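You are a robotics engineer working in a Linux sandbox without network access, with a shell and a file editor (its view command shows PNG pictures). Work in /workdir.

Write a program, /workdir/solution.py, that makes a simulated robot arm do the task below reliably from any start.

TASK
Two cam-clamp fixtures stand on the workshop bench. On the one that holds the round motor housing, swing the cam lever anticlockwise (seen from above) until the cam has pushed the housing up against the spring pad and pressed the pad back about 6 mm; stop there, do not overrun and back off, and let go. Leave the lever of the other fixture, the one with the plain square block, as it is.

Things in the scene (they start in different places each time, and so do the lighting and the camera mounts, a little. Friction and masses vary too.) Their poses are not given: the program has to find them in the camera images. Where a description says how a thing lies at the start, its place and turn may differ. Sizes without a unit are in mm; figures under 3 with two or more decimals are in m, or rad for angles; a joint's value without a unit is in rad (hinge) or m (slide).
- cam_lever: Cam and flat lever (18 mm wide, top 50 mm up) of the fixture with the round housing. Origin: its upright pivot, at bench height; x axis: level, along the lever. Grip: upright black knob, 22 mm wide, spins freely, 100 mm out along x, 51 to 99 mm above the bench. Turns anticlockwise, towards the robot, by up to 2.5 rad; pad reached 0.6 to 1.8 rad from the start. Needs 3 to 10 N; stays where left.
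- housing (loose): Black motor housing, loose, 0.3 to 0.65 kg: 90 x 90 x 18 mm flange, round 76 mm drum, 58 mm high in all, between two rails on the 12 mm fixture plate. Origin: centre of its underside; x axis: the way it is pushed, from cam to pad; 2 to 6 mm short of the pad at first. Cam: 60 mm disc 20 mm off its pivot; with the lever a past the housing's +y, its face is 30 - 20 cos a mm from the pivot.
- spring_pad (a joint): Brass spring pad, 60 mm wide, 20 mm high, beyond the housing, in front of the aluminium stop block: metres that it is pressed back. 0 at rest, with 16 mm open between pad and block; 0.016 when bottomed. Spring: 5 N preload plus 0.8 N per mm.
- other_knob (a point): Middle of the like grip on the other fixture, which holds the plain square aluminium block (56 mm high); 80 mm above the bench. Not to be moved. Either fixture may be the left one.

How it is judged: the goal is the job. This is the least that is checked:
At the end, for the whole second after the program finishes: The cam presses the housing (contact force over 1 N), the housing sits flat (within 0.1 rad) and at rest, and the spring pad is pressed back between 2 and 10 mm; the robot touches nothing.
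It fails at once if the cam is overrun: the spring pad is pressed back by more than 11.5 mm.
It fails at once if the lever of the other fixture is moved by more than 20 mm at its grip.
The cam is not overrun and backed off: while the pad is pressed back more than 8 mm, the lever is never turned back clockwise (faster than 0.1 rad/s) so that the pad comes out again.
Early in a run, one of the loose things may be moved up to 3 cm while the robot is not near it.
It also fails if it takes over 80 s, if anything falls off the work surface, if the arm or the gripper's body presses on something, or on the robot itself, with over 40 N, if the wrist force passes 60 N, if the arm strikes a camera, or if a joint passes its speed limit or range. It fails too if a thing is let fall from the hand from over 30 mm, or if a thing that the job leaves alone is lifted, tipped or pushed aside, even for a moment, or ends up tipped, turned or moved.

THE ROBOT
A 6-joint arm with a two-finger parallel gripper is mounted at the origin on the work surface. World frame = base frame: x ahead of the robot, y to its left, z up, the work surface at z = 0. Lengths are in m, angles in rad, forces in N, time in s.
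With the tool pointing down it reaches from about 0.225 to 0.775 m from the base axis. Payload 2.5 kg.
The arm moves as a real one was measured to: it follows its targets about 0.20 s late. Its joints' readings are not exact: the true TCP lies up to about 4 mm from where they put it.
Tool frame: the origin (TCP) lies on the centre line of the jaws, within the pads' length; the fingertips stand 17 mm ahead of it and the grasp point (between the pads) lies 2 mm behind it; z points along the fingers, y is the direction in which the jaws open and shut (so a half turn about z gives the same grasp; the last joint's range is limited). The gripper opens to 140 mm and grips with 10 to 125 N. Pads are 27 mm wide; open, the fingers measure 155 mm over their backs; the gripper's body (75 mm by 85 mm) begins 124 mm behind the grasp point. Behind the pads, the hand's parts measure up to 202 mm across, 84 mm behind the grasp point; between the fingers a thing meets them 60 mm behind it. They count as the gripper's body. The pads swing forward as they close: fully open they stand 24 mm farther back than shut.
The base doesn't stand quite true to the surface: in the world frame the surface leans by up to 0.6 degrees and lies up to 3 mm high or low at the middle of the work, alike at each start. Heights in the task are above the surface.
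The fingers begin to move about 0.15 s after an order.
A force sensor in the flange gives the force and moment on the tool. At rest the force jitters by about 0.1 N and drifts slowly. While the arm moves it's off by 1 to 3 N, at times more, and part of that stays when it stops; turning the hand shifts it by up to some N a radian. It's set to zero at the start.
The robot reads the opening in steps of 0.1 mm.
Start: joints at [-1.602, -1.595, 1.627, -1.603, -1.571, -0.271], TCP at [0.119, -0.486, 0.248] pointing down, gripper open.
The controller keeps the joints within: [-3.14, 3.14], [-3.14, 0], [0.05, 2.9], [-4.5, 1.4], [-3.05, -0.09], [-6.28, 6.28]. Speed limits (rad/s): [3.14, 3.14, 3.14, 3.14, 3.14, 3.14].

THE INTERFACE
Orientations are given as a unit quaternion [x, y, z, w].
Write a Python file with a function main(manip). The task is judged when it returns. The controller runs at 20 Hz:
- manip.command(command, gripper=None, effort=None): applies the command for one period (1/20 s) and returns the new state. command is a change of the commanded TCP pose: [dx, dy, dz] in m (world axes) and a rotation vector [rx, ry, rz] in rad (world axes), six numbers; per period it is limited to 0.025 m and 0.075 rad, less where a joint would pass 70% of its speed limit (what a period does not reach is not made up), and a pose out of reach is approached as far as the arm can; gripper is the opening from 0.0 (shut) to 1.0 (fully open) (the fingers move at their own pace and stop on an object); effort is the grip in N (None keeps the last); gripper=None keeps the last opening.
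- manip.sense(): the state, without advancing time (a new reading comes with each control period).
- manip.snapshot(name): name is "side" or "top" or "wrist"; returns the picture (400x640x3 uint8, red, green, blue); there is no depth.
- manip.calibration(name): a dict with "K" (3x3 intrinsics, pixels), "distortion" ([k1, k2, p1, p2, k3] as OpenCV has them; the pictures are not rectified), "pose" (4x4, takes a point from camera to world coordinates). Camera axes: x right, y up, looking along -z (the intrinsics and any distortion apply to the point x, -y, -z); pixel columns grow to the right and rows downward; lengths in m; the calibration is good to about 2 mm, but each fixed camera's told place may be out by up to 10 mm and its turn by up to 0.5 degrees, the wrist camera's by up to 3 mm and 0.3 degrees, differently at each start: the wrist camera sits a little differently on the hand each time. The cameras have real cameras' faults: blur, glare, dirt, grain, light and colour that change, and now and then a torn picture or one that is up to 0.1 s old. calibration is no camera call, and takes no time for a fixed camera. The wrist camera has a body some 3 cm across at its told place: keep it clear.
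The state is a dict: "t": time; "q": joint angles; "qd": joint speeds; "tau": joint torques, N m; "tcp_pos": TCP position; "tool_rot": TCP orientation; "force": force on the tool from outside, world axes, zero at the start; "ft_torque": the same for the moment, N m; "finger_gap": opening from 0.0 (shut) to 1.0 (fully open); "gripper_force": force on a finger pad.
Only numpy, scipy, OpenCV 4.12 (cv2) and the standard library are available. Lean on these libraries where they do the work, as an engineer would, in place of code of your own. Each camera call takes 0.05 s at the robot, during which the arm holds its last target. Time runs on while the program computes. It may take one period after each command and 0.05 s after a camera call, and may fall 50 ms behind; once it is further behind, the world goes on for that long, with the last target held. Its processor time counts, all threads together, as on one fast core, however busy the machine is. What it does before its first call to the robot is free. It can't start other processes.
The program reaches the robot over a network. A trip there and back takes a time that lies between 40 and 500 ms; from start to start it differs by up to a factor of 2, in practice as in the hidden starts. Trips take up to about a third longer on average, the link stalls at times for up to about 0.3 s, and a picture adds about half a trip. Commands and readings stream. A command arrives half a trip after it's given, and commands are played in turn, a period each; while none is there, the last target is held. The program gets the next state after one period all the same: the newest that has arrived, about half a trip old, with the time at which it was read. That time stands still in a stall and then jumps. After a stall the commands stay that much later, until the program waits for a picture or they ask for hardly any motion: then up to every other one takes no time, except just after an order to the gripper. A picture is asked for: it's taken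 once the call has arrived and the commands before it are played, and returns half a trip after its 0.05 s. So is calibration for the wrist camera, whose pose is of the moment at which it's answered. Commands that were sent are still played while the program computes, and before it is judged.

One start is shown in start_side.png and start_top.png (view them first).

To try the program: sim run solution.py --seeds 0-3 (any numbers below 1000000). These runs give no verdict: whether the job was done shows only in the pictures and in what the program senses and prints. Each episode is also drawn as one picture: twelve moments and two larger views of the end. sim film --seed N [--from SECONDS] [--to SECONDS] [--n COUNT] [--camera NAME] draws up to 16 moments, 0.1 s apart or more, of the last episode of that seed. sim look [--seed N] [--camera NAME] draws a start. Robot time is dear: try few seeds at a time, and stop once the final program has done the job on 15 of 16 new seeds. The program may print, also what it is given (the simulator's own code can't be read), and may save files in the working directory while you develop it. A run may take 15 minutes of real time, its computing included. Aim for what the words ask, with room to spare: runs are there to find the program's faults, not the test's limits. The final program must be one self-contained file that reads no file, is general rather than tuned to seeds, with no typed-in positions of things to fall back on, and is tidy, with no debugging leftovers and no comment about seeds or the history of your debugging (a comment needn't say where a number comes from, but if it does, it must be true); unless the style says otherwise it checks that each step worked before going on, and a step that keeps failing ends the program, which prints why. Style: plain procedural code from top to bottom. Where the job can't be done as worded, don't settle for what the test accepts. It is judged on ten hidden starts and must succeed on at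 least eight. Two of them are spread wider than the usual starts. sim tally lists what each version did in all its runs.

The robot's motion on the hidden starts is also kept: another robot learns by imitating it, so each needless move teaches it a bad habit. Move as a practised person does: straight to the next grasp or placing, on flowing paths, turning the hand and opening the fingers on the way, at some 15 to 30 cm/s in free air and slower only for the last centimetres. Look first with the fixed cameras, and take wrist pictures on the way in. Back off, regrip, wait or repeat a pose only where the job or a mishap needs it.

View /workdir/start_side.png

View /workdir/start_top.png

```bash
cd /workdir; ls -la; sim --help; sim run --help; sim look --help; sim film --help; nproc; python3 -c "import cv2,scipy;print(cv2.__version__,scipy.__version__)"
```

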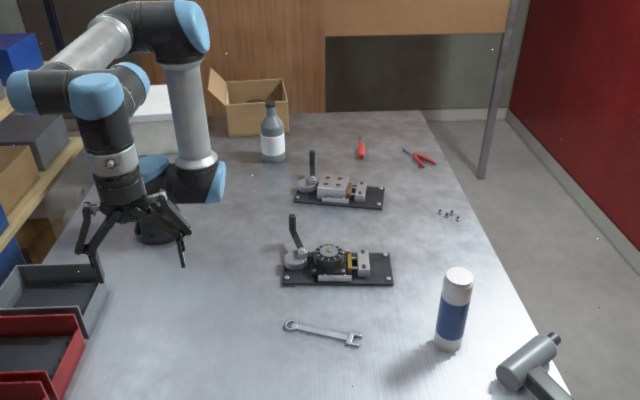

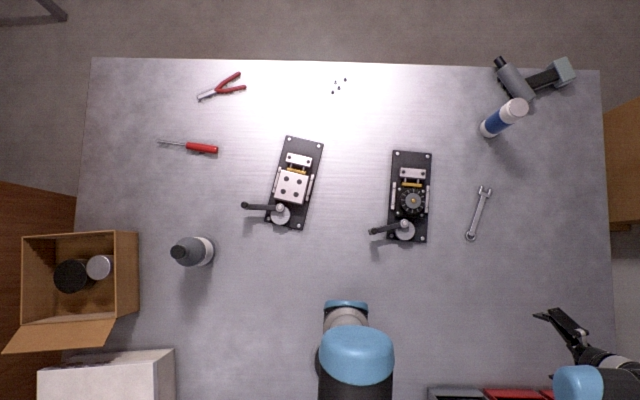

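```text
total 596
drwxr-xr-x  3 agent agent   4096 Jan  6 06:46 .
drwxr-xr-x 23 root  root    4096 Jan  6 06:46 ..
drwxr-xr-x  2 agent agent   4096 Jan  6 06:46 pics
-rw-r--r--  1 agent agent 263934 Jan  1  1970 start_side.png
-rw-r--r--  1 agent agent 331295 Jan  1  1970 start_top.png
usage: sim [-h] {run,look,film,tally} ...

positional arguments:
  {run,look,film,tally}

options:
  -h, --help            show this help message and exit
usage: sim run [-h] [--seeds SEEDS] [--film] program

positional arguments:
  program

options:
  -h, --help     show this help message and exit
  --seeds SEEDS
  --film
usage: sim look [-h] [--seed SEED] [--camera CAMERA]

options:
  -h, --help       show this help message and exit
  --seed SEED
  --camera CAMERA
usage: sim film [-h] [--seed SEED] [--from START] [--to STOP] [--n N]
                [--camera CAMERA]

options:
  -h, --help       show this help message and exit
  --seed SEED
  --from START
  --to STOP
  --n N
  --camera CAMERA
4
4.12.0 1.16.1
```

```bash
cd /workdir; for s in 1 2 3; do sim look --seed $s; done; sim look --seed 1 --camera wrist; ls pics; python3 -c "
import cv2
a=cv2.imread('start_top.png')[120:260,220:460];b=cv2.imread('start_side.png')[140:300,220:460]
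cv2.imwrite('z.png',cv2.resize(cv2.vconcat([a,b]),None,fx=4,fy=4,interpolation=cv2.INTER_CUBIC))"
```

View /workdir/z.png

```text
picture: /workdir/pics/look_1.png
picture: /workdir/pics/look_2.png
picture: /workdir/pics/look_3.png
picture: /workdir/pics/look_4.png
look_1.png
look_2.png
look_3.png
look_4.png
```

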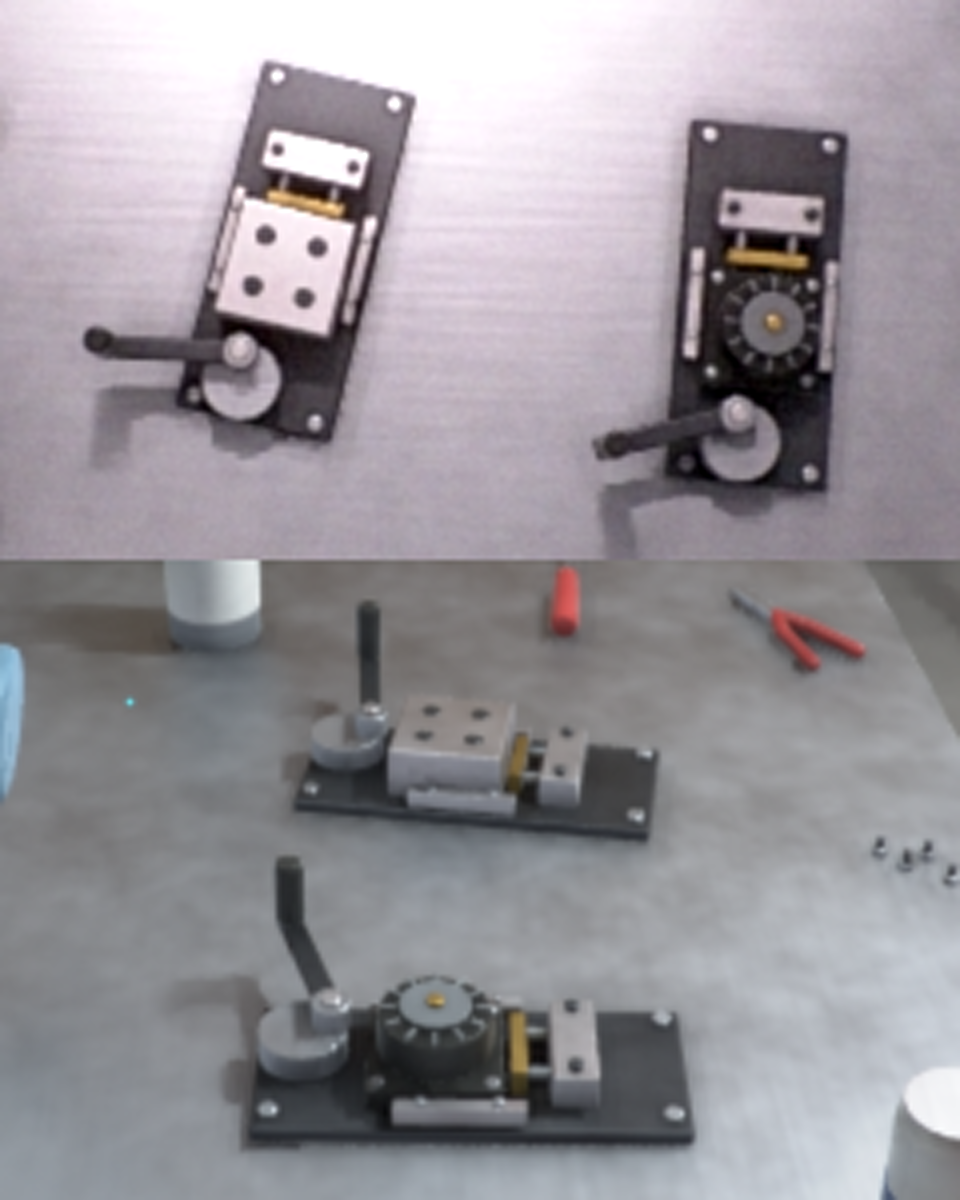

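View /workdir/pics/look_1.png

View /workdir/pics/look_2.png

View /workdir/pics/look_4.png

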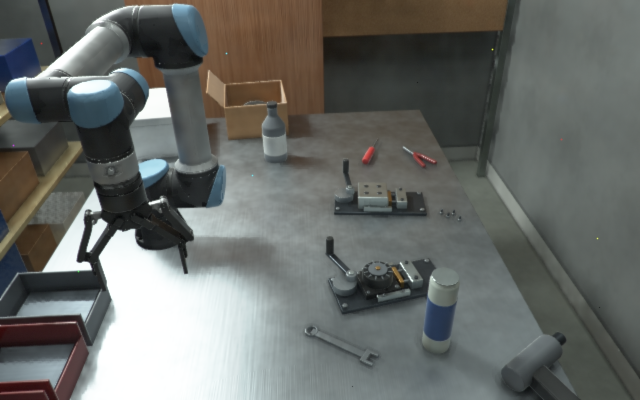

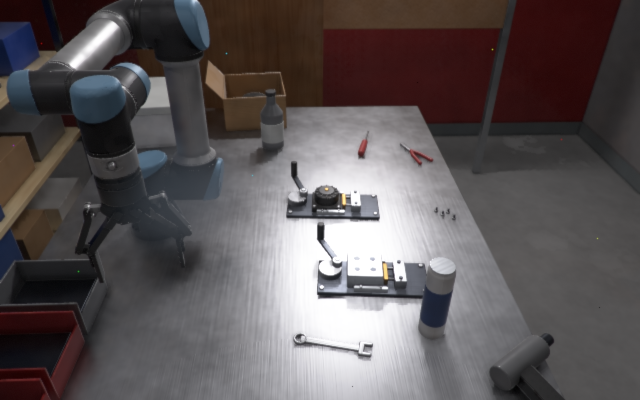

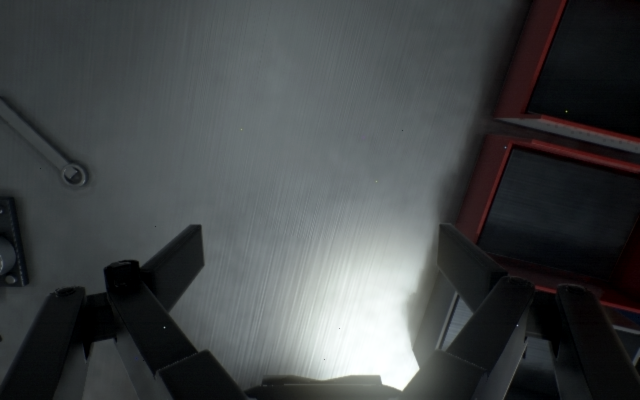

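```bash
cd /workdir; mkdir -p data; cat > cap.py <<'E'
import numpy as np, pickle, os
def main(manip):
    d={'state':manip.sense()}
    for n in ('top','side','wrist'):
        d[n]=manip.snapshot(n); d[n+'_cal']=manip.calibration(n)
        print(n,manip.sense()['t'])
    k=len([f for f in os.listdir('data') if f.startswith('cap')])
    import hashlib
    pickle.dump(d,open('data/cap_%s.pkl'%hashlib.md5(d['top'].tobytes()).hexdigest()[:5],'wb'))
    print(hashlib.md5(d['top'].tobytes()).hexdigest()[:5])
    np.set_printoptions(precision=4,suppress=True)
    if k<1:
        print(d['state'])
        for n in ('top','side','wrist'): print(n,d[n+'_cal'])
E
sim run cap.py --seeds 0-7; ls data pics
```

```text
seed 0: ran (2.87 s)
  peaks (forces smoothed over 0.04 s; joint_speed as a share of its limit): {'wrist_N': 0.02, 'joint_speed': 0.0}
  printed:
    top 0.3083
    side 0.75
    wrist 1.4417
    6f3e2
seed 1: ran (2.78 s)
  peaks (forces smoothed over 0.04 s; joint_speed as a share of its limit): {'wrist_N': 0.02, 'joint_speed': 0.0}
  printed:
    top 0.2917
    side 0.7
    wrist 1.3583
    0ec77
seed 2: ran (3.1 s)
  peaks (forces smoothed over 0.04 s; joint_speed as a share of its limit): {'wrist_N': 0.02, 'joint_speed': 0.0}
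  printed:
    top 0.35
    side 0.85
    wrist 1.65
    38158
seed 3: ran (3.12 s)
  peaks (forces smoothed over 0.04 s; joint_speed as a share of its limit): {'wrist_N': 0.02, 'joint_speed': 0.0}
  printed:
    top 0.3583
    side 0.8583
    wrist 1.6667
    ff3e1
    {'t': 0.0, 'q': array([-1.6023, -1.5945,  1.6272, -1.6035, -1.5708, -0.2713]), 'qd': array([-0.0009,  0.0012,  0.0001,  0.0012, -0.0005, -0.0012]), 'tau': array([  0.1574, -22.6103, -23.7142,  -2.6389,   0.0264,  -0.0032]), 'tcp_pos': array([ 0.1188, -0.4857,  0.2482]), 'tool_rot': array([ 0.7866, -0.6175, -0.    ,  0.    ]), 'force': array([0., 0., 0.]), 'ft_torque': array([-0.0092,  0.0014,  0.007 ]), 'gripper_force': 0.0, 'finger_gap': 1.0004285714285712}
    top {'K': array([[392.82,   0.  , 321.86],
           [  0.  , 392.22, 203.25],
           [  0.  ,   0.  ,   1.  ]]), 'distortion': array([-0.0536,  0.0599,  0.0004,  0.0013, -0.0205]), 'pose': array([[ 0.0234,  0.9947, -0.1   ,  0.3393],
           [-0.9997,  0.0231, -0.0045,  0.0572],
           [-0.0022,  0.1001,  0.995 ,  1.247 ],
           [ 0.    ,  0.    ,  0.    ,  1.    ]])}
    side {'K': array([[504.7222,   0.    , 320.1333],
           [  0.    , 504.2556, 194.9667],
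           [  0.    ,   0.    ,   1.    ]]), 'distortion': array([0., 0., 0., 0., 0.]), 'pose': array([[ 0.9991,  0.0177, -0.0383,  0.4121],
           [-0.0418,  0.5399, -0.8407, -1.2078],
           [ 0.0058,  0.8416,  0.5401,  0.8779],
           [ 0.    ,  0.    ,  0.    ,  1.    ]])}
    wrist {'K': array([[352.4444,   0.    , 319.1667],
           [  0.    , 352.4444, 194.3889],
           [  0.    ,   0.    ,   1.    ]]), 'distortion': array([0.0232, 0.    , 0.    , 0.    , 0.    ]), 'pose': array([[-0.9716,  0.2306,  0.053 ,  0.1388],
           [-0.2366, -0.9458, -0.2227, -0.5599],
           [-0.0013, -0.2289,  0.9735,  0.4554],
           [ 0.    ,  0.    ,  0.    ,  1.    ]])}
seed 4: ran (3.09 s)
  peaks (forces smoothed over 0.04 s; joint_speed as a share of its limit): {'wrist_N': 0.02, 'joint_speed': 0.0}
  printed:
    top 0.35
    side 0.8417
    wrist 1.6417
    81b81
seed 5: ran (2.66 s)
  peaks (forces smoothed over 0.04 s; joint_speed as a share of its limit): {'wrist_N': 0.02, 'joint_speed': 0.0}
  printed:
    top 0.2667
    side 0.65
    wrist 1.25
    a013a
seed 6: ran (2.99 s)
  peaks (forces smoothed over 0.04 s; joint_speed as a share of its limit): {'wrist_N': 0.02, 'joint_speed': 0.0}
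  printed:
    top 0.325
    side 0.8
    wrist 1.55
    ad6e5
seed 7: ran (3.24 s)
  peaks (forces smoothed over 0.04 s; joint_speed as a share of its limit): {'wrist_N': 0.02, 'joint_speed': 0.0}
  printed:
    top 0.3833
    side 0.9167
    wrist 1.7833
    f47cd
8 run
data:
cap_0ec77.pkl
cap_38158.pkl
cap_6f3e2.pkl
cap_81b81.pkl
cap_a013a.pkl
cap_ad6e5.pkl
cap_f47cd.pkl
cap_ff3e1.pkl

pics:
look_1.png
look_2.png
look_3.png
look_4.png
```

```bash
cd /workdir; i=0; for h in 6f3e2 0ec77 38158 ff3e1 81b81 a013a ad6e5 f47cd; do mv data/cap_$h.pkl data/s$i.pkl; i=$((i+1)); done
cat > m.py <<'E'
import pickle,cv2,numpy as np
np.set_printoptions(precision=4,suppress=True)
from scipy.spatial.transform import Rotation as R
T=[];S=[]
for i in range(8):
    d=pickle.load(open(f'data/s{i}.pkl','rb'))
    T.append(d['top'][40:300,160:480,::-1]);S.append(d['side'][100:360,200:520,::-1])
    s=d['state'];M=np.eye(4);M[:3,:3]=R.from_quat(s['tool_rot']).as_matrix();M[:3,3]=s['tcp_pos']
    X=np.linalg.inv(M)@d['wrist_cal']['pose']
    print(d['top_cal']['pose'][:3,3],d['side_cal']['pose'][:3,3],X[:3,3],R.from_matrix(X[:3,:3]).as_rotvec())
print(X)
for n,L in(('t',T),('s',S)):
    cv2.imwrite(n+'.png',cv2.resize(cv2.vconcat([cv2.hconcat(L[:4]),cv2.hconcat(L[4:])]),None,fx=1.5,fy=1.5,interpolation=cv2.INTER_CUBIC))
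E
python3 m.py
```

View /workdir/t.png

View /workdir/s.png

```text
[0.3341 0.0466 1.2193] [ 0.4326 -1.2355  0.8753] [ 0.0768 -0.0018 -0.2072] [2.0988 2.1005 0.245 ]
[0.3118 0.0587 1.2372] [ 0.4324 -1.2216  0.8902] [ 0.0768 -0.0018 -0.2072] [2.0988 2.1005 0.245 ]
[0.3268 0.0738 1.2469] [ 0.4299 -1.2151  0.9126] [ 0.0768 -0.0018 -0.2072] [2.0988 2.1005 0.245 ]
[0.3393 0.0572 1.247 ] [ 0.4121 -1.2078  0.8779] [ 0.0768 -0.0018 -0.2072] [2.0988 2.1005 0.245 ]
[0.3137 0.045  1.2389] [ 0.4479 -1.25    0.9049] [ 0.0768 -0.0018 -0.2072] [2.0988 2.1005 0.245 ]
[0.3238 0.0692 1.2276] [ 0.4132 -1.2252  0.898 ] [ 0.0768 -0.0018 -0.2072] [2.0988 2.1005 0.245 ]
[0.3492 0.0442 1.2329] [ 0.4312 -1.2312  0.8917] [ 0.0768 -0.0018 -0.2072] [2.0988 2.1005 0.245 ]
[0.3075 0.0471 1.2223] [ 0.4133 -1.2375  0.8983] [ 0.0768 -0.0018 -0.2072] [2.0988 2.1005 0.245 ]
[[-0.001   0.9735  0.2289  0.0768]
 [ 1.      0.0007  0.0014 -0.0018]
 [ 0.0013  0.2289 -0.9735 -0.2072]
 [ 0.      0.      0.      1.    ]]
```

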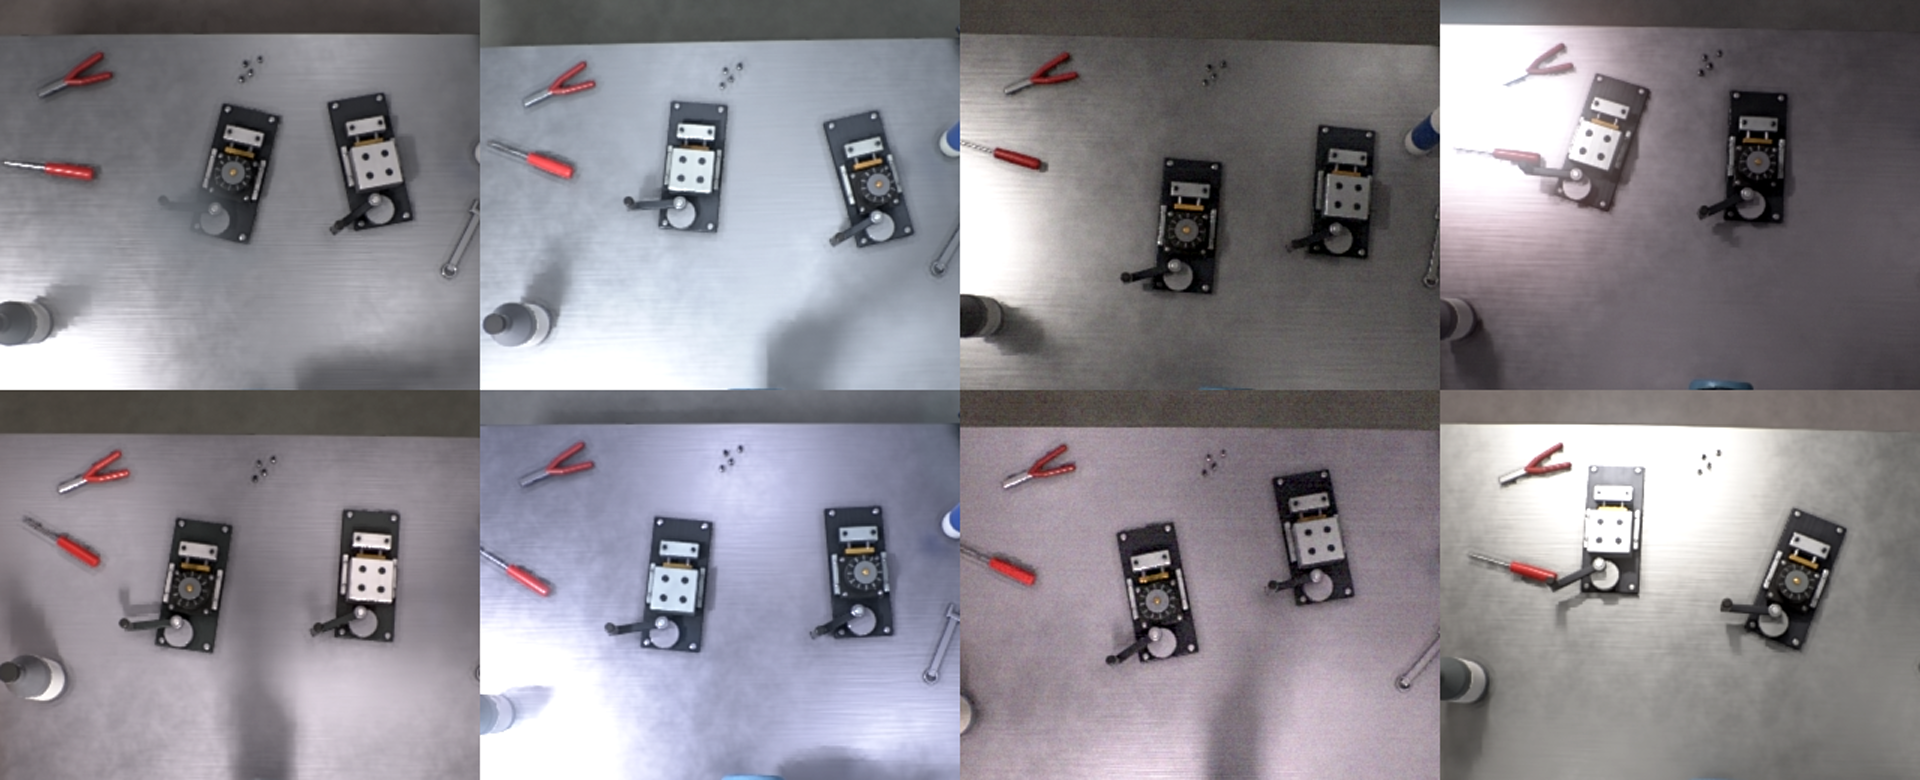

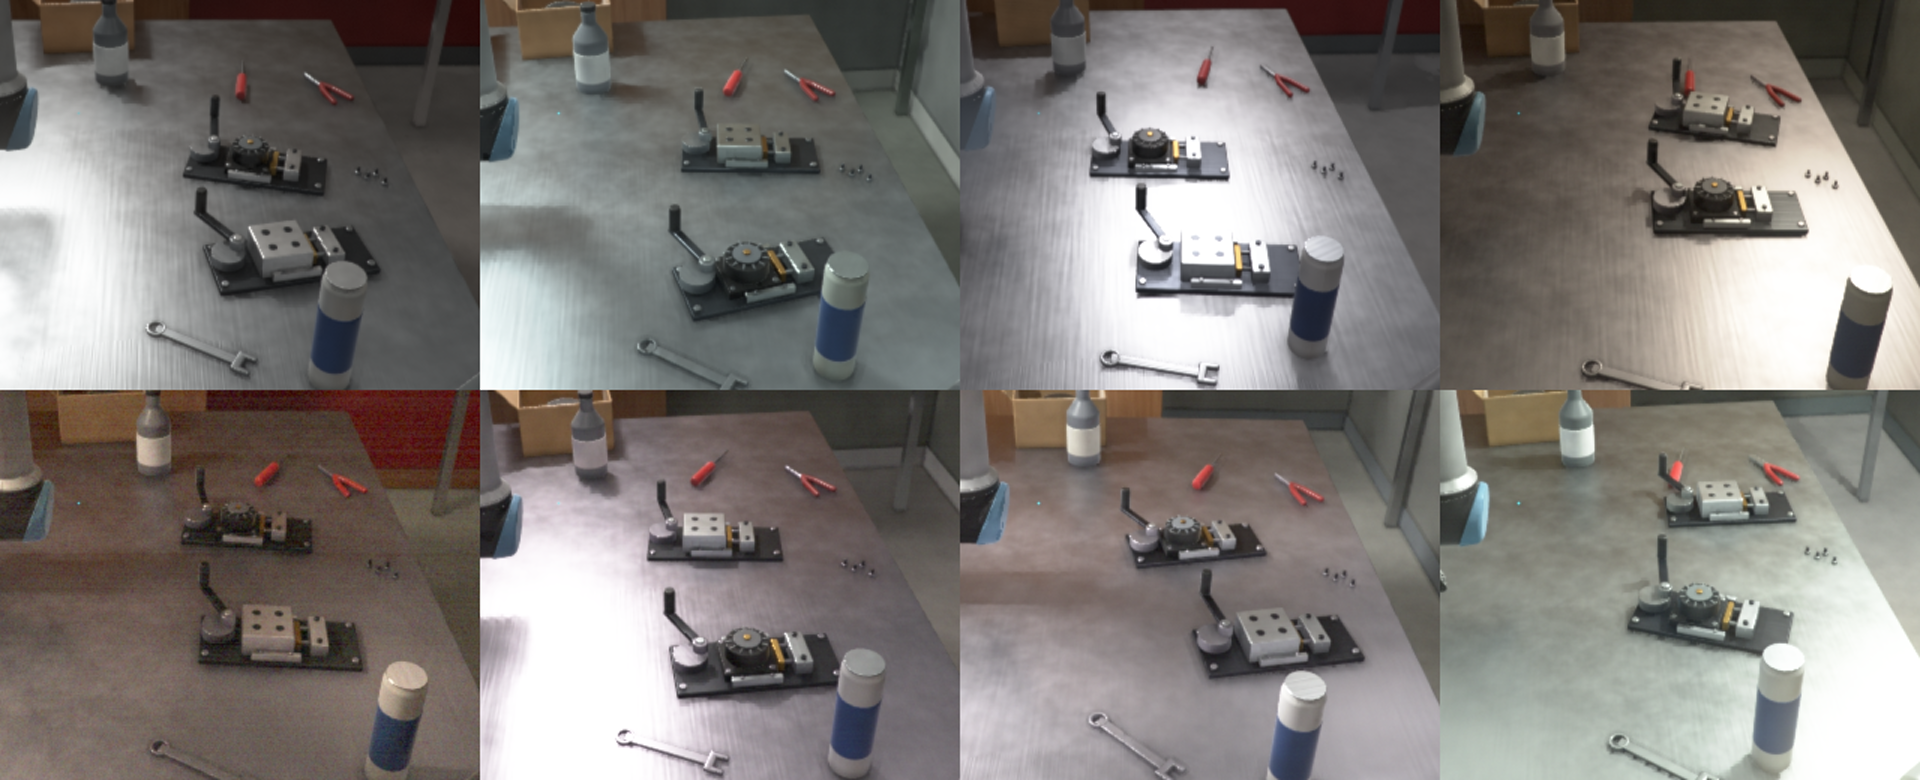

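```bash
cd /workdir; cat > lib.py <<'E'
import pickle,cv2,numpy as np
from scipy.spatial.transform import Rotation as R
np.set_printoptions(precision=4,suppress=True,linewidth=150)
def project(P,cal):
    T=cal['pose'];c=(np.asarray(P,float).reshape(-1,3)-T[:3,3])@T[:3,:3]*[1,-1,-1]
    x=c[:,0]/c[:,2];y=c[:,1]/c[:,2];k1,k2,p1,p2,k3=cal['distortion'];r=x*x+y*y;f=1+r*(k1+r*(k2+r*k3))
    K=cal['K']
    return np.c_[K[0,0]*(x*f+2*p1*x*y+p2*(r+2*x*x))+K[0,2],K[1,1]*(y*f+p1*(r+2*y*y)+2*p2*x*y)+K[1,2]]
def rect(img,cal,o,yaw,xs,ys,z):
    X,Y=np.meshgrid(xs,ys);c,s=np.cos(yaw),np.sin(yaw)
    P=np.c_[o[0]+c*X.ravel()-s*Y.ravel(),o[1]+s*X.ravel()+c*Y.ravel(),np.full(X.size,z)]
    uv=project(P,cal).astype(np.float32).reshape(*X.shape,2)
    return cv2.remap(img,uv,None,cv2.INTER_CUBIC)
def plates(img,cal,L=.27,W=.11):
    st=.004;xs=np.arange(.2,.9,st);ys=np.arange(-.5,.5,st)
    g=np.log(rect(img,cal,(0,0),0,xs,ys,.012).mean(2).astype(np.float32)+10)
    u=np.arange(-42,43)*st;X,Y=np.meshgrid(u,u);best=None;out=[];yaws=np.arange(-.8,.8,.04)
    for a in yaws:
        x=np.cos(a)*X+np.sin(a)*Y;y=-np.sin(a)*X+np.cos(a)*Y
        d=np.maximum(abs(x)-L/2,abs(y)-W/2);k=d/.004*np.exp(-.5*(d/.004)**2);k=k/abs(k).sum();k-=k.mean()
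        out.append(cv2.filter2D(g,-1,k.astype(np.float32)))
    out=np.array(out);res=[]
    for _ in range(3):
        k,j,i=np.unravel_index(out.argmax(),out.shape);res.append((xs[i],ys[j],yaws[k],out.max()))
        out[:,max(0,j-25):j+25,max(0,i-40):i+40]=-1
    return np.array(res)
E
cat > m.py <<'E'
from lib import *
L=[]
for i in range(8):
    d=pickle.load(open(f'data/s{i}.pkl','rb'))
    r=plates(d['top'],d['top_cal']);print(i,r.ravel())
    L.append(cv2.hconcat([rect(d['top'],d['top_cal'],p[:2],p[2],np.arange(-.2,.2,.0005),np.arange(.13,-.08,-.0005),.012) for p in r[:2]])[...,::-1])
cv2.imwrite('t.png',cv2.vconcat(L[1:5]))
E
python3 m.py
```

View /workdir/t.png

```text
0 [ 0.656  -0.22    0.16    0.2093  0.648   0.044  -0.24    0.2036  0.476  -0.276   0.2     0.1139]
1 [ 0.612  -0.268   0.2     0.17    0.576   0.116  -0.08    0.1209  0.824   0.108  -0.12    0.1041]
2 [ 0.608  -0.248  -0.08    0.2391  0.524   0.084  -0.08    0.2304  0.424  -0.232  -0.12    0.1567]
3 [ 0.652  -0.096  -0.04    0.2602  0.816  -0.1    -0.04    0.1359  0.488  -0.1     0.12    0.1196]
4 [ 0.516   0.188  -0.12    0.2168  0.54   -0.188  -0.08    0.195   0.676   0.164  -0.16    0.1317]
5 [ 0.6    -0.26    0.04    0.1748  0.588   0.12    0.16    0.1249  0.752   0.128  -0.08    0.099 ]
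6 [ 0.584   0.144   0.2     0.2517  0.692  -0.188   0.2     0.2102  0.872  -0.176   0.12    0.2056]
7 [ 0.6    -0.176  -0.36    0.2369  0.636   0.212   0.      0.1549  0.776  -0.24   -0.36    0.1186]
```

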